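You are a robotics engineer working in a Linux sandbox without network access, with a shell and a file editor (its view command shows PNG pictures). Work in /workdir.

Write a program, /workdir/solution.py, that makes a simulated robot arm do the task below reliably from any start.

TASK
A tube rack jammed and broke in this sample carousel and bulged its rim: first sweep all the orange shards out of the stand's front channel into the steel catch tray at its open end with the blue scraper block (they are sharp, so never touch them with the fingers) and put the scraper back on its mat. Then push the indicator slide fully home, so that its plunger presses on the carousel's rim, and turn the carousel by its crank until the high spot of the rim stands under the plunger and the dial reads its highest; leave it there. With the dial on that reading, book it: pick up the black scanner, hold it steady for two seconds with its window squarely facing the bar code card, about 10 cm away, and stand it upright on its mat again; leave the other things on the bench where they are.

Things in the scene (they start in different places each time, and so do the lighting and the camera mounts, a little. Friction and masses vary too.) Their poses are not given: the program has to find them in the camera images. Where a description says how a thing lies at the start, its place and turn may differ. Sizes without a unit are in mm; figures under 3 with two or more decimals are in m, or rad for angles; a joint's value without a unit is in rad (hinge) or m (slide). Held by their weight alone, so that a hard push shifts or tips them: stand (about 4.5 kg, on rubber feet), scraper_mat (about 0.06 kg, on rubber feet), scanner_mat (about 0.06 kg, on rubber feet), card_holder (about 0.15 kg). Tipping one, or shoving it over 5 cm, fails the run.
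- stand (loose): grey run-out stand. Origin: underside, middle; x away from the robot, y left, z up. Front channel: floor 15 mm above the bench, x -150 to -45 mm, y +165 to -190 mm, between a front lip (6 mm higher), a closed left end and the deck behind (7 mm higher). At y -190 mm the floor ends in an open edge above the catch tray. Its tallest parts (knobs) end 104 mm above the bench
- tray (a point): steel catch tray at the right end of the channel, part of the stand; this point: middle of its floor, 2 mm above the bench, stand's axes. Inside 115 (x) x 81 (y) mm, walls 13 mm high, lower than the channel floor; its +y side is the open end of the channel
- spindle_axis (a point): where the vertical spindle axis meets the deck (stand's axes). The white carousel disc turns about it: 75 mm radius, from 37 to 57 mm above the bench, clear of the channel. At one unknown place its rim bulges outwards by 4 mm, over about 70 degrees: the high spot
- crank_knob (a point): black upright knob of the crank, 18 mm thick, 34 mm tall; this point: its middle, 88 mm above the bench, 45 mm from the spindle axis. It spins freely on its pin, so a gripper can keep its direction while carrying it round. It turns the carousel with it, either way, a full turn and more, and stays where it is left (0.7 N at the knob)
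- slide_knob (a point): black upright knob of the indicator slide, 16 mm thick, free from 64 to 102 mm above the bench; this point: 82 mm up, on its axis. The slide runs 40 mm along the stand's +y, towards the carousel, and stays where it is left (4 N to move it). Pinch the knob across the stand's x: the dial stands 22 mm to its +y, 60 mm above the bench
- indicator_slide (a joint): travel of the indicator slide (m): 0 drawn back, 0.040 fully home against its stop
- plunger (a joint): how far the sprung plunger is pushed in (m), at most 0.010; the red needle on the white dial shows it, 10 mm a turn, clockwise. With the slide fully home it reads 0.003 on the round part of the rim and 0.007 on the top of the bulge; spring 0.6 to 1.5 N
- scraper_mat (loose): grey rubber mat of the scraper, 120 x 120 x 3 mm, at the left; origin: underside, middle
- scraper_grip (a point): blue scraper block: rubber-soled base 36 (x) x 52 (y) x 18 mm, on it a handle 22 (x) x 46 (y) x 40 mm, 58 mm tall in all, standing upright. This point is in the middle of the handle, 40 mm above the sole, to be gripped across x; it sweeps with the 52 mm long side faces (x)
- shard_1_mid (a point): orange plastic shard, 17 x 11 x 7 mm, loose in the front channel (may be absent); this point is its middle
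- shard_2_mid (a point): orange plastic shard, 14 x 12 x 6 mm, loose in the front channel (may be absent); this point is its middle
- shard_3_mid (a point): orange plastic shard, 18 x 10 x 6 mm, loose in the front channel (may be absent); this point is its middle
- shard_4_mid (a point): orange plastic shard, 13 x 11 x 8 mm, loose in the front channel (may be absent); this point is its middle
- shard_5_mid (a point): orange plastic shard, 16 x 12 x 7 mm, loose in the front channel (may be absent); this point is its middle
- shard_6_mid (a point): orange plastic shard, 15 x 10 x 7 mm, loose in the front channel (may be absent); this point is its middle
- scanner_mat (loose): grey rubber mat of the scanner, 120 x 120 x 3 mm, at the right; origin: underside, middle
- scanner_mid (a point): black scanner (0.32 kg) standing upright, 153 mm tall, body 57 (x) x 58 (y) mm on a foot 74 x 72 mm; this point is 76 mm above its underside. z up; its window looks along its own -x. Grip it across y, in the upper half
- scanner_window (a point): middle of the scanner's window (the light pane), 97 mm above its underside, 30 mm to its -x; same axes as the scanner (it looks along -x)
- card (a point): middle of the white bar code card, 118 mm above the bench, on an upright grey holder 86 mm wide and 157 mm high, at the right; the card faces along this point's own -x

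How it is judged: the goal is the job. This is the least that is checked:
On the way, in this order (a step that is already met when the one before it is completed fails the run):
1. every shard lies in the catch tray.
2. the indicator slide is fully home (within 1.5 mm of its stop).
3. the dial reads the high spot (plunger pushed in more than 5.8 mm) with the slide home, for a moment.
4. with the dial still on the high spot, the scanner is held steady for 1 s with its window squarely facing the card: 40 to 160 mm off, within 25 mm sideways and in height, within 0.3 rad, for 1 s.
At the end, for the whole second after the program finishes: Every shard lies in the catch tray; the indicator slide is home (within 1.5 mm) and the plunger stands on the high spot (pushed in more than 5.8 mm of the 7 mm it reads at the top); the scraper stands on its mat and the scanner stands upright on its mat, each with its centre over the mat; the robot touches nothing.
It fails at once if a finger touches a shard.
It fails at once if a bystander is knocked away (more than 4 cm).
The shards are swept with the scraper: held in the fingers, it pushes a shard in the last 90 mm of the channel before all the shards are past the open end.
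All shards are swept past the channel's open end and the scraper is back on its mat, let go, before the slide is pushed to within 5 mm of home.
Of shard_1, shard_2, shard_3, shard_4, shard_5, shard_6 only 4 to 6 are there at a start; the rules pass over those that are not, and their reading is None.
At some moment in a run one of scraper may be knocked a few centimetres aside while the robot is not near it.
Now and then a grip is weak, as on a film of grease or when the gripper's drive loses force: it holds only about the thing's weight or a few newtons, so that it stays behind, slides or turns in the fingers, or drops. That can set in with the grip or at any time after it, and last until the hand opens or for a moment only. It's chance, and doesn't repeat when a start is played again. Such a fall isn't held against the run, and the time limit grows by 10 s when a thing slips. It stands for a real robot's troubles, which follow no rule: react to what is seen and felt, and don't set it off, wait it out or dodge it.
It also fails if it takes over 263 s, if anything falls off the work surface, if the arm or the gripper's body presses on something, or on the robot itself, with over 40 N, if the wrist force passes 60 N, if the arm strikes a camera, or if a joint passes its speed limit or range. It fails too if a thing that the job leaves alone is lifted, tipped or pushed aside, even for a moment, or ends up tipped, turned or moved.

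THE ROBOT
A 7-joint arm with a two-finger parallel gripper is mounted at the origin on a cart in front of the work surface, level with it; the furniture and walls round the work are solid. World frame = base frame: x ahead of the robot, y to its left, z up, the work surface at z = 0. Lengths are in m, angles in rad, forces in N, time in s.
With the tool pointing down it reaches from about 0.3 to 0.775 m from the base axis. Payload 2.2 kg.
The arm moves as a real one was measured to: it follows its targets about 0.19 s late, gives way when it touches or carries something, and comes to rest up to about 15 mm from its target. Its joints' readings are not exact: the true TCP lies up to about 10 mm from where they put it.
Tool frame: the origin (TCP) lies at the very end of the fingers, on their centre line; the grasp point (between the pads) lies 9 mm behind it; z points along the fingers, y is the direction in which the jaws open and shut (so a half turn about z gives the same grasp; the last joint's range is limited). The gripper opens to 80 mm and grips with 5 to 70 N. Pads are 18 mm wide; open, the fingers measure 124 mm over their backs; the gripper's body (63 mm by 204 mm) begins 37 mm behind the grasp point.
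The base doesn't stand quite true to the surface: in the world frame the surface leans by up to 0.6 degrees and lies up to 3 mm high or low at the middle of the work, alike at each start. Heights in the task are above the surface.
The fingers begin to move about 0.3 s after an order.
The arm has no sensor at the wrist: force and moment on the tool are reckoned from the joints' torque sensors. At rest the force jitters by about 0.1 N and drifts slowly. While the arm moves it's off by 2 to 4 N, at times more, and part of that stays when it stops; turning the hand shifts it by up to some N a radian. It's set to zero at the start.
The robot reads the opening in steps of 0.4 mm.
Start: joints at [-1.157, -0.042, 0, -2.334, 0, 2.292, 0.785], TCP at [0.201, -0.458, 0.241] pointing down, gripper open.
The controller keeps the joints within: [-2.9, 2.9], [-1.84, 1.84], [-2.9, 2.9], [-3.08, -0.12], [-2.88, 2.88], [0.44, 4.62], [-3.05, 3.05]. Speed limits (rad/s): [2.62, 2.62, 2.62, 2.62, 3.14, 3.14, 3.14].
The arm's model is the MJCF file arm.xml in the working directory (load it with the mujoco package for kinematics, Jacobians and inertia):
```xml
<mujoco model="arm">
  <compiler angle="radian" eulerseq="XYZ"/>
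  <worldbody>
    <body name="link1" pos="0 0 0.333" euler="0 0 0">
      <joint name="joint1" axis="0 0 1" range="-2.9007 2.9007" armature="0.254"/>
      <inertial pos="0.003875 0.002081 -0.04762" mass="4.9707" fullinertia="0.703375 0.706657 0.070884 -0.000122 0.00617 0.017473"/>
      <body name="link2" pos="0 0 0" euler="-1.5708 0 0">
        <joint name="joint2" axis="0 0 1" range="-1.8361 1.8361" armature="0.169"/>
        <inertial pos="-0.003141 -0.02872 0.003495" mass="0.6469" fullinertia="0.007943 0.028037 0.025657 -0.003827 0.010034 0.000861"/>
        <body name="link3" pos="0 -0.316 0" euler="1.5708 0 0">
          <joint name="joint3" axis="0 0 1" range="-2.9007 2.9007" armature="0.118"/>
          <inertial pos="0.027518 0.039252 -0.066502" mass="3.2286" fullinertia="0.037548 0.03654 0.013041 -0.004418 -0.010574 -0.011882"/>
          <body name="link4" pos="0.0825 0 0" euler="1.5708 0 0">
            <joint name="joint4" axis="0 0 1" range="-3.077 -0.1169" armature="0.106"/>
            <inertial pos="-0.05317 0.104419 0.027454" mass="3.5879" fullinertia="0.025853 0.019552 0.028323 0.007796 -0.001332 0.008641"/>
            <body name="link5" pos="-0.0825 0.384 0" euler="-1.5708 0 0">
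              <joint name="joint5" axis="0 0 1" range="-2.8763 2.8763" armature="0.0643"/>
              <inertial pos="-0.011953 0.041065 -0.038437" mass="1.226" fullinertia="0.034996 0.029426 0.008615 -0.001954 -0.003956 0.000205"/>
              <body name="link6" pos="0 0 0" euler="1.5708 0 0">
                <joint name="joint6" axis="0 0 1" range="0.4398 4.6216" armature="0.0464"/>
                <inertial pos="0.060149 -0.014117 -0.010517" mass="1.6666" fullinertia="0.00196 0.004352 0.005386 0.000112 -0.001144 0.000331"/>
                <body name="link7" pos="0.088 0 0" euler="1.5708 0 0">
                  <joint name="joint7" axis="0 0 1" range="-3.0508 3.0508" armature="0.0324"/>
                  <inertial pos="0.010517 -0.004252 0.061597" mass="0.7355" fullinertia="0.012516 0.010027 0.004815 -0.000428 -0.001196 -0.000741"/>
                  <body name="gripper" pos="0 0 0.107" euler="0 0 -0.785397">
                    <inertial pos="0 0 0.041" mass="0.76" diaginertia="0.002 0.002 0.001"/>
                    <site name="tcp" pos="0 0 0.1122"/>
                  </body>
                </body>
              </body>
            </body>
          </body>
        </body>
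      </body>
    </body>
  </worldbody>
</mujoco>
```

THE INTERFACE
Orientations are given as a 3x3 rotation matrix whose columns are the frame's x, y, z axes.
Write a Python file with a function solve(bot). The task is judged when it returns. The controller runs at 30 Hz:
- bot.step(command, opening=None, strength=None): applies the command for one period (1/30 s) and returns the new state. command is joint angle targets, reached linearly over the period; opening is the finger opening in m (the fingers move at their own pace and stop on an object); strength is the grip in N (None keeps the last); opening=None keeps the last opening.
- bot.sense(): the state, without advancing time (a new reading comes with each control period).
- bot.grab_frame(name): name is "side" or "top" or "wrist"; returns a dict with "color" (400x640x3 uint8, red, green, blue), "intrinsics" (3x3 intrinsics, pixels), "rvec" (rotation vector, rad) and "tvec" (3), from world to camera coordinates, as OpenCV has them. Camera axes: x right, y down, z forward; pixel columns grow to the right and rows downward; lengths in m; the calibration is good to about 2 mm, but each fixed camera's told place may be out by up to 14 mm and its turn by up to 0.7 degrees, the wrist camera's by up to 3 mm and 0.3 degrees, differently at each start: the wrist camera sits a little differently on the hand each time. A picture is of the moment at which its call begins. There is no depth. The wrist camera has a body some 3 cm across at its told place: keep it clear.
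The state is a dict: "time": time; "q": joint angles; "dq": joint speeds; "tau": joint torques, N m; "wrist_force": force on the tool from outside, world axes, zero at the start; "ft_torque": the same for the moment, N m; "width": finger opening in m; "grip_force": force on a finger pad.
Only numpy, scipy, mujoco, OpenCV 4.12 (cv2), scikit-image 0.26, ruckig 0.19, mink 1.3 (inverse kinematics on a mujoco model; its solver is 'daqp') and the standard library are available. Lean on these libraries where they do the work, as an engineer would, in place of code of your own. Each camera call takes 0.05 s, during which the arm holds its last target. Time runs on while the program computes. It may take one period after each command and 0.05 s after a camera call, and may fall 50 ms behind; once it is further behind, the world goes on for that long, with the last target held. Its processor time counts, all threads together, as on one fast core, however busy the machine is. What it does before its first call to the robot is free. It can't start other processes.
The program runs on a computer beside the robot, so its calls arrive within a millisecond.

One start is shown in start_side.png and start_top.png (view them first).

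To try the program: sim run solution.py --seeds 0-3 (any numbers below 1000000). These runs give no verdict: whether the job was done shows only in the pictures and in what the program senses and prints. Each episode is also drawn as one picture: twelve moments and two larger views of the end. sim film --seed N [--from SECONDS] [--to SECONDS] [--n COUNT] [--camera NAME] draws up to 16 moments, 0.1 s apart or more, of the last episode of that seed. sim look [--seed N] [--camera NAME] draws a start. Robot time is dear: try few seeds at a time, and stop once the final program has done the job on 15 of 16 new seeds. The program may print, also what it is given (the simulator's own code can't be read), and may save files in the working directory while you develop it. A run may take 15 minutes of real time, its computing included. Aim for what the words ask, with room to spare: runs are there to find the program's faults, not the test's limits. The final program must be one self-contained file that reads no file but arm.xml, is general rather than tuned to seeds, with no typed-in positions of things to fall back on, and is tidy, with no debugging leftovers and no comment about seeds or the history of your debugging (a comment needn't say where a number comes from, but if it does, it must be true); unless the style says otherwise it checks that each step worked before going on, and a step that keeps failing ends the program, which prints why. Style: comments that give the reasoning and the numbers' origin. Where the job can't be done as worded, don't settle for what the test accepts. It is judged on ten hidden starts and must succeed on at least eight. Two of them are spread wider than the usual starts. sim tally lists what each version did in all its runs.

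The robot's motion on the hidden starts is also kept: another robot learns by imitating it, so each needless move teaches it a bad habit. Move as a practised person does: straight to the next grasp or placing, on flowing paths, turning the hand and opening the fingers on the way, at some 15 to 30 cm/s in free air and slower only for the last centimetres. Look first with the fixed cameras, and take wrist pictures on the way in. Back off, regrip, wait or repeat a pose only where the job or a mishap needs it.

View /workdir/start_side.png

View /workdir/start_top.png

```bash
cd /workdir; ls -la; sim --help; nproc; python -V
```

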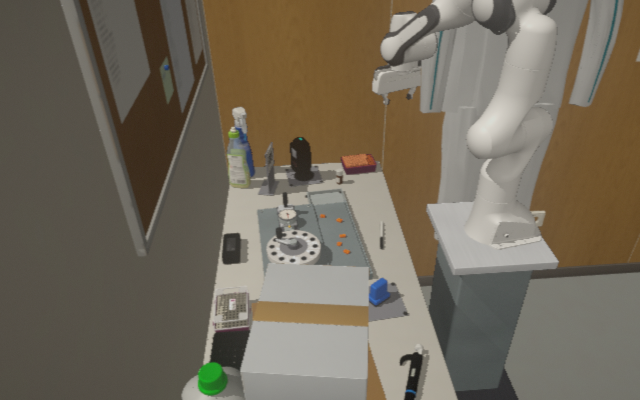

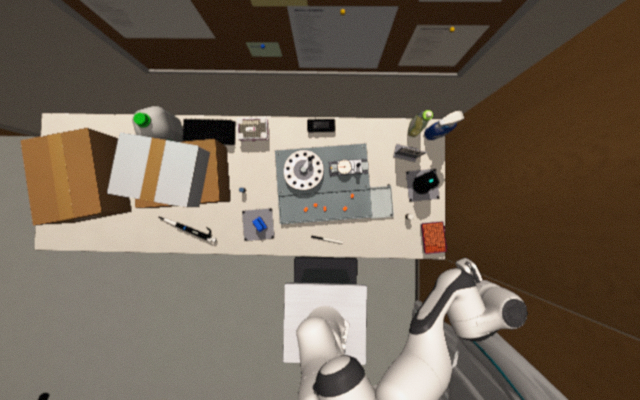

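```text
total 708
drwxr-xr-x  3 agent agent   4096 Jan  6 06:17 .
drwxr-xr-x 23 root  root    4096 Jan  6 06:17 ..
-rw-r--r--  1 agent agent   2539 Jan  1  1970 arm.xml
drwxr-xr-x  2 agent agent   4096 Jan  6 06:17 pics
-rw-r--r--  1 agent agent 294772 Jan  1  1970 start_side.png
-rw-r--r--  1 agent agent 411398 Jan  1  1970 start_top.png
usage: sim [-h] {run,look,film,tally} ...

positional arguments:
  {run,look,film,tally}

options:
  -h, --help            show this help message and exit
4
Python 3.13.15
```

```bash
cd /workdir; for c in run look film tally; do sim $c --help; done; ls pics; sim look --seed 1; sim look --seed 1 --camera wrist; ls pics
```

```text
usage: sim run [-h] [--seeds SEEDS] [--film] program

positional arguments:
  program

options:
  -h, --help     show this help message and exit
  --seeds SEEDS
  --film
usage: sim look [-h] [--seed SEED] [--camera CAMERA]

options:
  -h, --help       show this help message and exit
  --seed SEED
  --camera CAMERA
usage: sim film [-h] [--seed SEED] [--from START] [--to STOP] [--n N]
                [--camera CAMERA]

options:
  -h, --help       show this help message and exit
  --seed SEED
  --from START
  --to STOP
  --n N
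  --camera CAMERA
usage: sim tally [-h] [program]

positional arguments:
  program

options:
  -h, --help  show this help message and exit
picture: /workdir/pics/look_1.png
picture: /workdir/pics/look_2.png
look_1.png
look_2.png
```

View /workdir/pics/look_1.png

View /workdir/pics/look_2.png

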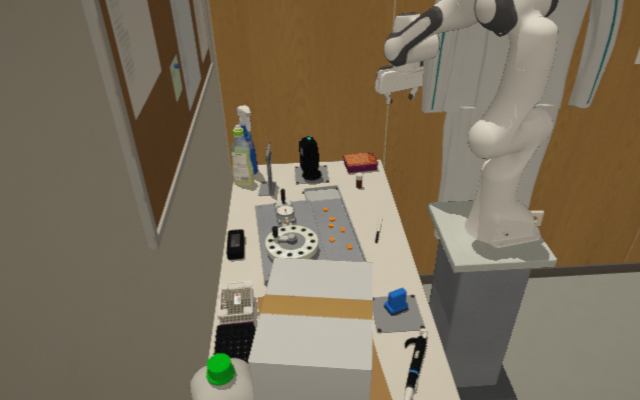

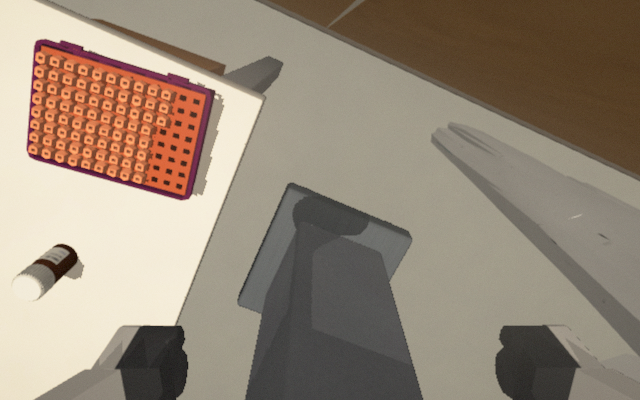

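```bash
cd /workdir; mkdir -p dev data; cat > dev/probe0.py <<'E'
import numpy as np, pickle, os, glob
def solve(bot):
    s=bot.sense()
    fr={n:bot.grab_frame(n) for n in ("top","side","wrist")}
    k=len(glob.glob('/workdir/data/start_*.pkl'))
    import hashlib
    h=hashlib.md5(fr['top']['color'].tobytes()).hexdigest()[:6]
    pickle.dump((s,fr),open(f'/workdir/data/start_{h}.pkl','wb'))
    print(h,s)
    for n,f in fr.items(): print(n,f.keys(),f['intrinsics'].ravel(),f['rvec'],f['tvec'])
E
time sim run dev/probe0.py --seeds 0-11 2>&1 | cut -c1-400 | head -150; ls data pics
```

```text
seed 0: ran (1.45 s)
  peaks (forces smoothed over 0.04 s; joint_speed as a share of its limit): {'wrist_N': 0.09, 'joint_speed': 0.0}
  printed:
    739b94 {'time': 0.0, 'q': array([-1.15710220e+00, -4.17456148e-02,  1.04166620e-04, -2.33735560e+00,
           -1.24448905e-07,  2.29248359e+00,  7.85403939e-01]), 'dq': array([-0.00235529, -0.00146299, -0.0022834 , -0.00034837,  0.001244  ,
            0.00410701,  0.00012454]), 'tau': array([ 1.45319190e-02, -2.69847656e+01, -1.99438569e-02,  2.12262788e+01,
            4.69789218e-01,  2.41316785e+00,  4.35476097e-02]), 'wrist_force': array([0., 0., 0.]), 'ft_torque': array([-0.00184689, -0.00119464, -0.00277802]), 'grip_force': 0.0, 'width': 0.08034}
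    top dict_keys(['color', 'intrinsics', 'rvec', 'tvec']) [361.7004578    0.         318.30799834   0.         361.7004578
     191.01027296   0.           0.           1.        ] [ 2.18912534 -2.19586794  0.05700099] [0.03533768 0.53624576 1.38704426]
    side dict_keys(['color', 'intrinsics', 'rvec', 'tvec']) [503.62438099   0.         324.09100556   0.         503.62438099
     213.49933413   0.           0.           1.        ] [ 0.0844798   2.76487575 -1.43403372] [0.50628617 0.05286628 1.53573792]
    wrist dict_keys(['color', 'intrinsics', 'rvec', 'tvec']) [434.20800382   0.         312.890865     0.         434.20800382
     194.05193239   0.           0.           1.        ] [-0.62074357  2.96001742  0.52380988] [0.00942776 0.42383402 0.50831154]
seed 1: ran (1.45 s)
  peaks (forces smoothed over 0.04 s; joint_speed as a share of its limit): {'wrist_N': 0.09, 'joint_speed': 0.0}
  printed:
    91b39d {'time': 0.0, 'q': array([-1.15709960e+00, -4.17432387e-02,  1.00550736e-04, -2.33735818e+00,
            6.07983905e-07,  2.29249045e+00,  7.85398814e-01]), 'dq': array([-0.00201821, -0.00060693,  0.00211446,  0.00164578,  0.00153335,
            0.0023573 ,  0.00078494]), 'tau': array([ 1.56090749e-02, -2.69767506e+01, -1.60907242e-02,  2.12358198e+01,
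            4.76928934e-01,  2.41624619e+00,  4.34221154e-02]), 'wrist_force': array([0., 0., 0.]), 'ft_torque': array([ 0.00274137, -0.00627214,  0.00185568]), 'grip_force': 0.0, 'width': 0.08034}
    top dict_keys(['color', 'intrinsics', 'rvec', 'tvec']) [361.7004578    0.         318.30799834   0.         361.7004578
     191.01027296   0.           0.           1.        ] [ 2.18360029 -2.2256407   0.0309907 ] [0.03510607 0.49202751 1.38895987]
    side dict_keys(['color', 'intrinsics', 'rvec', 'tvec']) [503.62438099   0.         324.09100556   0.         503.62438099
     213.49933413   0.           0.           1.        ] [ 0.10716437  2.76323226 -1.41747659] [0.50209036 0.05105342 1.5617299 ]
    wrist dict_keys(['color', 'intrinsics', 'rvec', 'tvec']) [434.20800382   0.         312.890865     0.         434.20800382
     194.05193239   0.           0.           1.        ] [-0.62074357  2.96001742  0.52380988] [0.00942751 0.42383378 0.50831236]
seed 2: ran (1.45 s)
  peaks (forces smoothed over 0.04 s; joint_speed as a share of its limit): {'wrist_N': 0.09, 'joint_speed': 0.0}
  printed:
    495bea {'time': 0.0, 'q': array([-1.15709611e+00, -4.17431499e-02,  1.02218317e-04, -2.33735585e+00,
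           -2.21291518e-06,  2.29249253e+00,  7.85400542e-01]), 'dq': array([ 1.38674897e-03,  3.12781296e-04,  1.00705693e-03, -2.02886015e-03,
            1.24879544e-03,  1.18113254e-03,  7.23982082e-05]), 'tau': array([ 1.43873243e-02, -2.69841075e+01, -2.80698686e-02,  2.12261914e+01,
            4.71985030e-01,  2.41371182e+00,  3.48780526e-02]), 'wrist_force': array([0., 0., 0.]), 'ft_torque': array([ 0.00069041,  0.00360189, -0.00196172]), 'grip_force': 0.0, 'width': 0.08034}
    top dict_keys(['color', 'intrinsics', 'rvec', 'tvec']) [361.7004578    0.         318.30799834   0.         361.7004578
     191.01027296   0.           0.           1.        ] [ 2.15429951 -2.22211426  0.05118211] [0.03930687 0.52241067 1.41395379]
    side dict_keys(['color', 'intrinsics', 'rvec', 'tvec']) [503.62438099   0.         324.09100556   0.         503.62438099
     213.49933413   0.           0.           1.        ] [ 0.10783334  2.79040743 -1.41559541] [0.54178653 0.02729155 1.54957465]
    wrist dict_keys(['color', 'intrinsics', 'rvec', 'tvec']) [434.20800382   0.         312.890865     0.         434.20800382
     194.05193239   0.           0.           1.        ] [-0.62074357  2.96001742  0.52380988] [0.0094273  0.42383266 0.50831304]
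seed 3: ran (1.45 s)
  peaks (forces smoothed over 0.04 s; joint_speed as a share of its limit): {'wrist_N': 0.09, 'joint_speed': 0.0}
  printed:
    78e5c3 {'time': 0.0, 'q': array([-1.15709863e+00, -4.17436164e-02,  9.96286487e-05, -2.33735614e+00,
            4.09761129e-06,  2.29248908e+00,  7.85401359e-01]), 'dq': array([ 0.00018352,  0.00076772, -0.00082925, -0.00149216,  0.00013202,
           -0.00079495, -0.00022821]), 'tau': array([ 2.25247017e-02, -2.69806848e+01, -2.38852929e-02,  2.12188716e+01,
            4.71776653e-01,  2.41836396e+00,  4.50948932e-02]), 'wrist_force': array([0., 0., 0.]), 'ft_torque': array([-0.0018245 , -0.00253639, -0.00387858]), 'grip_force': 0.0, 'width': 0.08034}
    top dict_keys(['color', 'intrinsics', 'rvec', 'tvec']) [361.7004578    0.         318.30799834   0.         361.7004578
     191.01027296   0.           0.           1.        ] [ 2.18767489 -2.2146292   0.04020148] [0.01967485 0.5118774  1.41584747]
    side dict_keys(['color', 'intrinsics', 'rvec', 'tvec']) [503.62438099   0.         324.09100556   0.         503.62438099
     213.49933413   0.           0.           1.        ] [ 0.02800557  2.76825434 -1.41253954] [0.5178354  0.06426176 1.54665066]
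    wrist dict_keys(['color', 'intrinsics', 'rvec', 'tvec']) [434.20800382   0.         312.890865     0.         434.20800382
     194.05193239   0.           0.           1.        ] [-0.62074357  2.96001742  0.52380988] [0.00942764 0.4238335  0.50831195]
seed 4: ran (1.45 s)
  peaks (forces smoothed over 0.04 s; joint_speed as a share of its limit): {'wrist_N': 0.09, 'joint_speed': 0.0}
  printed:
    a33b1f {'time': 0.0, 'q': array([-1.15709899e+00, -4.17431295e-02,  1.01486156e-04, -2.33735406e+00,
            1.14883987e-06,  2.29248891e+00,  7.85395733e-01]), 'dq': array([-0.00071666, -0.00153196, -0.0014326 ,  0.00019528,  0.0010161 ,
            0.00014585, -0.00023418]), 'tau': array([ 1.72636685e-02, -2.69905941e+01, -2.68142568e-02,  2.12276613e+01,
            4.68130502e-01,  2.42426348e+00,  3.29364048e-02]), 'wrist_force': array([0., 0., 0.]), 'ft_torque': array([ 0.00720414, -0.00517431,  0.00773642]), 'grip_force': 0.0, 'width': 0.08034}
    top dict_keys(['color', 'intrinsics', 'rvec', 'tvec']) [361.7004578    0.         318.30799834   0.         361.7004578
     191.01027296   0.           0.           1.        ] [ 2.15179487 -2.2354267   0.06573985] [0.03423063 0.53124008 1.36860972]
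    side dict_keys(['color', 'intrinsics', 'rvec', 'tvec']) [503.62438099   0.         324.09100556   0.         503.62438099
     213.49933413   0.           0.           1.        ] [ 0.01103257  2.75933389 -1.42273024] [0.52692049 0.08996857 1.54679531]
    wrist dict_keys(['color', 'intrinsics', 'rvec', 'tvec']) [434.20800382   0.         312.890865     0.         434.20800382
     194.05193239   0.           0.           1.        ] [-0.62074357  2.96001742  0.52380988] [0.00942746 0.42383411 0.5083125 ]
seed 5: ran (1.45 s)
  peaks (forces smoothed over 0.04 s; joint_speed as a share of its limit): {'wrist_N': 0.09, 'joint_speed': 0.0}
  printed:
    70e914 {'time': 0.0, 'q': array([-1.15709843e+00, -4.17458787e-02,  1.00811973e-04, -2.33736009e+00,
            1.64138260e-06,  2.29248565e+00,  7.85394947e-01]), 'dq': array([-0.00118081, -0.00255164,  0.00032661, -0.0003843 ,  0.00114808,
           -0.00229967, -0.00157065]), 'tau': array([ 2.06067309e-02, -2.69925408e+01, -1.94683252e-02,  2.12151823e+01,
            4.66684165e-01,  2.41172129e+00,  4.68184355e-02]), 'wrist_force': array([0., 0., 0.]), 'ft_torque': array([-0.00060883,  0.00162965,  0.00261235]), 'grip_force': 0.0, 'width': 0.08034}
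    top dict_keys(['color', 'intrinsics', 'rvec', 'tvec']) [361.7004578    0.         318.30799834   0.         361.7004578
     191.01027296   0.           0.           1.        ] [ 2.16063546 -2.21598078  0.07065383] [0.0304523  0.52141279 1.39817472]
    side dict_keys(['color', 'intrinsics', 'rvec', 'tvec']) [503.62438099   0.         324.09100556   0.         503.62438099
     213.49933413   0.           0.           1.        ] [ 0.13289588  2.77901699 -1.40359145] [0.51010879 0.01965518 1.54802522]
    wrist dict_keys(['color', 'intrinsics', 'rvec', 'tvec']) [434.20800382   0.         312.890865     0.         434.20800382
     194.05193239   0.           0.           1.        ] [-0.62074357  2.96001742  0.52380988] [0.00942747 0.42383276 0.5083125 ]
seed 6: ran (1.45 s)
  peaks (forces smoothed over 0.04 s; joint_speed as a share of its limit): {'wrist_N': 0.09, 'joint_speed': 0.0}
  printed:
    c08593 {'time': 0.0, 'q': array([-1.15710243e+00, -4.17463046e-02,  1.00718323e-04, -2.33735725e+00,
           -3.07458103e-06,  2.29249208e+00,  7.85399434e-01]), 'dq': array([ 1.01773432e-04, -1.71240946e-03, -1.10993746e-03,  3.65778675e-04,
            6.01181717e-04,  5.01612099e-06, -1.58849243e-05]), 'tau': array([ 2.40608304e-02, -2.69771659e+01, -1.96018009e-02,  2.12277166e+01,
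            4.63142513e-01,  2.41782023e+00,  3.78261552e-02]), 'wrist_force': array([0., 0., 0.]), 'ft_torque': array([0.00316942, 0.00115338, 0.00147   ]), 'grip_force': 0.0, 'width': 0.08034}
    top dict_keys(['color', 'intrinsics', 'rvec', 'tvec']) [361.7004578    0.         318.30799834   0.         361.7004578
     191.01027296   0.           0.           1.        ] [ 2.22223004 -2.16313183  0.05451123] [-0.0064407   0.51032642  1.41043859]
    side dict_keys(['color', 'intrinsics', 'rvec', 'tvec']) [503.62438099   0.         324.09100556   0.         503.62438099
     213.49933413   0.           0.           1.        ] [ 0.08331577  2.78780024 -1.39602354] [0.50994432 0.03218431 1.55542931]
    wrist dict_keys(['color', 'intrinsics', 'rvec', 'tvec']) [434.20800382   0.         312.890865     0.         434.20800382
     194.05193239   0.           0.           1.        ] [-0.62074357  2.96001742  0.52380988] [0.00942755 0.42383374 0.50831222]
seed 7: ran (1.45 s)
  peaks (forces smoothed over 0.04 s; joint_speed as a share of its limit): {'wrist_N': 0.09, 'joint_speed': 0.0}
  printed:
    35a7fd {'time': 0.0, 'q': array([-1.15710148e+00, -4.17430411e-02,  1.00165877e-04, -2.33736109e+00,
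            1.16974125e-06,  2.29248649e+00,  7.85399297e-01]), 'dq': array([ 5.41598102e-05, -3.05987341e-04,  1.51730326e-03, -1.66943760e-03,
            9.81448762e-04,  1.50940220e-03, -1.09738977e-03]), 'tau': array([  0.03097803, -26.98966519,  -0.03293209,  21.23513373,
             0.46754119,   2.40455084,   0.0441367 ]), 'wrist_force': array([0., 0., 0.]), 'ft_torque': array([-0.00386882,  0.00259089,  0.00701889]), 'grip_force': 0.0, 'width': 0.08034}
    top dict_keys(['color', 'intrinsics', 'rvec', 'tvec']) [361.7004578    0.         318.30799834   0.         361.7004578
     191.01027296   0.           0.           1.        ] [ 2.19756707 -2.22354064  0.07455299] [1.80764342e-04 5.10072492e-01 1.38153270e+00]
    side dict_keys(['color', 'intrinsics', 'rvec', 'tvec']) [503.62438099   0.         324.09100556   0.         503.62438099
     213.49933413   0.           0.           1.        ] [ 0.03285102  2.75950151 -1.42730419] [0.51591275 0.07521017 1.51967351]
    wrist dict_keys(['color', 'intrinsics', 'rvec', 'tvec']) [434.20800382   0.         312.890865     0.         434.20800382
     194.05193239   0.           0.           1.        ] [-0.62074357  2.96001742  0.52380988] [0.00942728 0.4238339  0.50831307]
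seed 8: ran (1.45 s)
  peaks (forces smoothed over 0.04 s; joint_speed as a share of its limit): {'wrist_N': 0.09, 'joint_speed': 0.0}
  printed:
    a198ca {'time': 0.0, 'q': array([-1.15709944e+00, -4.17448243e-02,  9.60968600e-05, -2.33735439e+00,
            2.94646284e-06,  2.29249289e+00,  7.85401799e-01]), 'dq': array([ 4.18602152e-05, -4.80726069e-04, -3.31833272e-04,  2.09185353e-04,
            7.80895702e-04, -1.06803018e-03, -2.20783787e-03]), 'tau': array([ 3.07577170e-02, -2.69914925e+01, -2.53945753e-02,  2.12179745e+01,
            4.73536072e-01,  2.41444875e+00,  3.65982191e-02]), 'wrist_force': array([0., 0., 0.]), 'ft_torque': array([-0.00079247,  0.00426238, -0.00453315]), 'grip_force': 0.0, 'width': 0.08034}
    top dict_keys(['color', 'intrinsics', 'rvec', 'tvec']) [361.7004578    0.         318.30799834   0.         361.7004578
     191.01027296   0.           0.           1.        ] [ 2.15677534 -2.22536877  0.08801652] [0.02040674 0.52664819 1.39574392]
    side dict_keys(['color', 'intrinsics', 'rvec', 'tvec']) [503.62438099   0.         324.09100556   0.         503.62438099
     213.49933413   0.           0.           1.        ] [ 0.10264474  2.77119294 -1.42500126] [0.52732121 0.0512069  1.55531185]
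    wrist dict_keys(['color', 'intrinsics', 'rvec', 'tvec']) [434.20800382   0.         312.890865     0.         434.20800382
     194.05193239   0.           0.           1.        ] [-0.62074357  2.96001742  0.52380988] [0.00942728 0.42383248 0.5083131 ]
seed 9: ran (1.45 s)
  peaks (forces smoothed over 0.04 s; joint_speed as a share of its limit): {'wrist_N': 0.09, 'joint_speed': 0.0}
  printed:
    799514 {'time': 0.0, 'q': array([-1.15709632e+00, -4.17468954e-02,  1.04844301e-04, -2.33735122e+00,
           -2.94513892e-06,  2.29249080e+00,  7.85400408e-01]), 'dq': array([-7.39764194e-04, -6.55442293e-04,  1.29414109e-05, -1.44090586e-03,
            1.36812580e-04,  8.74658258e-04,  1.22076935e-04]), 'tau': array([ 1.07512460e-02, -2.69912343e+01, -1.33353866e-02,  2.12281454e+01,
            4.66125893e-01,  2.40843253e+00,  3.20759846e-02]), 'wrist_force': array([0., 0., 0.]), 'ft_torque': array([ 0.00150682,  0.00445439, -0.0002592 ]), 'grip_force': 0.0, 'width': 0.08034}
    top dict_keys(['color', 'intrinsics', 'rvec', 'tvec']) [361.7004578    0.         318.30799834   0.         361.7004578
     191.01027296   0.           0.           1.        ] [ 2.18546417 -2.1711802   0.05853041] [0.03718835 0.53187586 1.39727237]
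    side dict_keys(['color', 'intrinsics', 'rvec', 'tvec']) [503.62438099   0.         324.09100556   0.         503.62438099
     213.49933413   0.           0.           1.        ] [ 0.02828556  2.77809752 -1.38819425] [0.53348734 0.04048539 1.52272238]
    wrist dict_keys(['color', 'intrinsics', 'rvec', 'tvec']) [434.20800382   0.         312.890865     0.         434.20800382
     194.05193239   0.           0.           1.        ] [-0.62074357  2.96001742  0.52380988] [0.00942736 0.42383367 0.50831282]
seed 10: ran (1.45 s)
  peaks (forces smoothed over 0.04 s; joint_speed as a share of its limit): {'wrist_N': 0.09, 'joint_speed': 0.0}
  printed:
    83e327 {'time': 0.0, 'q': array([-1.15709964e+00, -4.17405406e-02,  1.00777060e-04, -2.33735426e+00,
            1.89126494e-06,  2.29248693e+00,  7.85397648e-01]), 'dq': array([ 0.00135188, -0.00128195,  0.00019305, -0.00023842,  0.00017611,
           -0.00040291, -0.00122872]), 'tau': array([ 2.37609814e-02, -2.69747860e+01, -2.25524090e-02,  2.12184842e+01,
            4.75663360e-01,  2.41698670e+00,  3.20678190e-02]), 'wrist_force': array([0., 0., 0.]), 'ft_torque': array([ 0.00441211, -0.00448932,  0.0035966 ]), 'grip_force': 0.0, 'width': 0.08034}
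    top dict_keys(['color', 'intrinsics', 'rvec', 'tvec']) [361.7004578    0.         318.30799834   0.         361.7004578
     191.01027296   0.           0.           1.        ] [ 2.16416789 -2.23307024  0.05820974] [0.01859416 0.51264483 1.41223685]
    side dict_keys(['color', 'intrinsics', 'rvec', 'tvec']) [503.62438099   0.         324.09100556   0.         503.62438099
     213.49933413   0.           0.           1.        ] [ 0.04092566  2.74599186 -1.42150296] [0.50432124 0.05825486 1.56566489]
    wrist dict_keys(['color', 'intrinsics', 'rvec', 'tvec']) [434.20800382   0.         312.890865     0.         434.20800382
     194.05193239   0.           0.           1.        ] [-0.62074357  2.96001742  0.52380988] [0.00942763 0.42383393 0.50831197]
seed 11: ran (1.45 s)
  peaks (forces smoothed over 0.04 s; joint_speed as a share of its limit): {'wrist_N': 0.09, 'joint_speed': 0.0}
  printed:
    98bf21 {'time': 0.0, 'q': array([-1.15709647e+00, -4.17441178e-02,  9.71272152e-05, -2.33736270e+00,
            1.95544762e-06,  2.29249262e+00,  7.85399506e-01]), 'dq': array([-2.10712186e-03, -2.44057412e-03, -7.17295566e-04, -8.66376971e-04,
            4.96724072e-05, -4.72680002e-04, -2.03846372e-03]), 'tau': array([  0.03001435, -26.98121611,  -0.03818102,  21.23147545,
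             0.46111021,   2.40419109,   0.04001011]), 'wrist_force': array([0., 0., 0.]), 'ft_torque': array([ 0.00087479, -0.00656574, -0.00448003]), 'grip_force': 0.0, 'width': 0.08034}
data:
start_35a7fd.pkl
start_495bea.pkl
start_70e914.pkl
start_739b94.pkl
start_78e5c3.pkl
start_799514.pkl
start_83e327.pkl
start_91b39d.pkl
start_98bf21.pkl
start_a198ca.pkl
start_a33b1f.pkl
start_c08593.pkl

pics:
look_1.png
look_2.png

real	1m3.524s
user	0m0.098s
sys	0m0.039s
```

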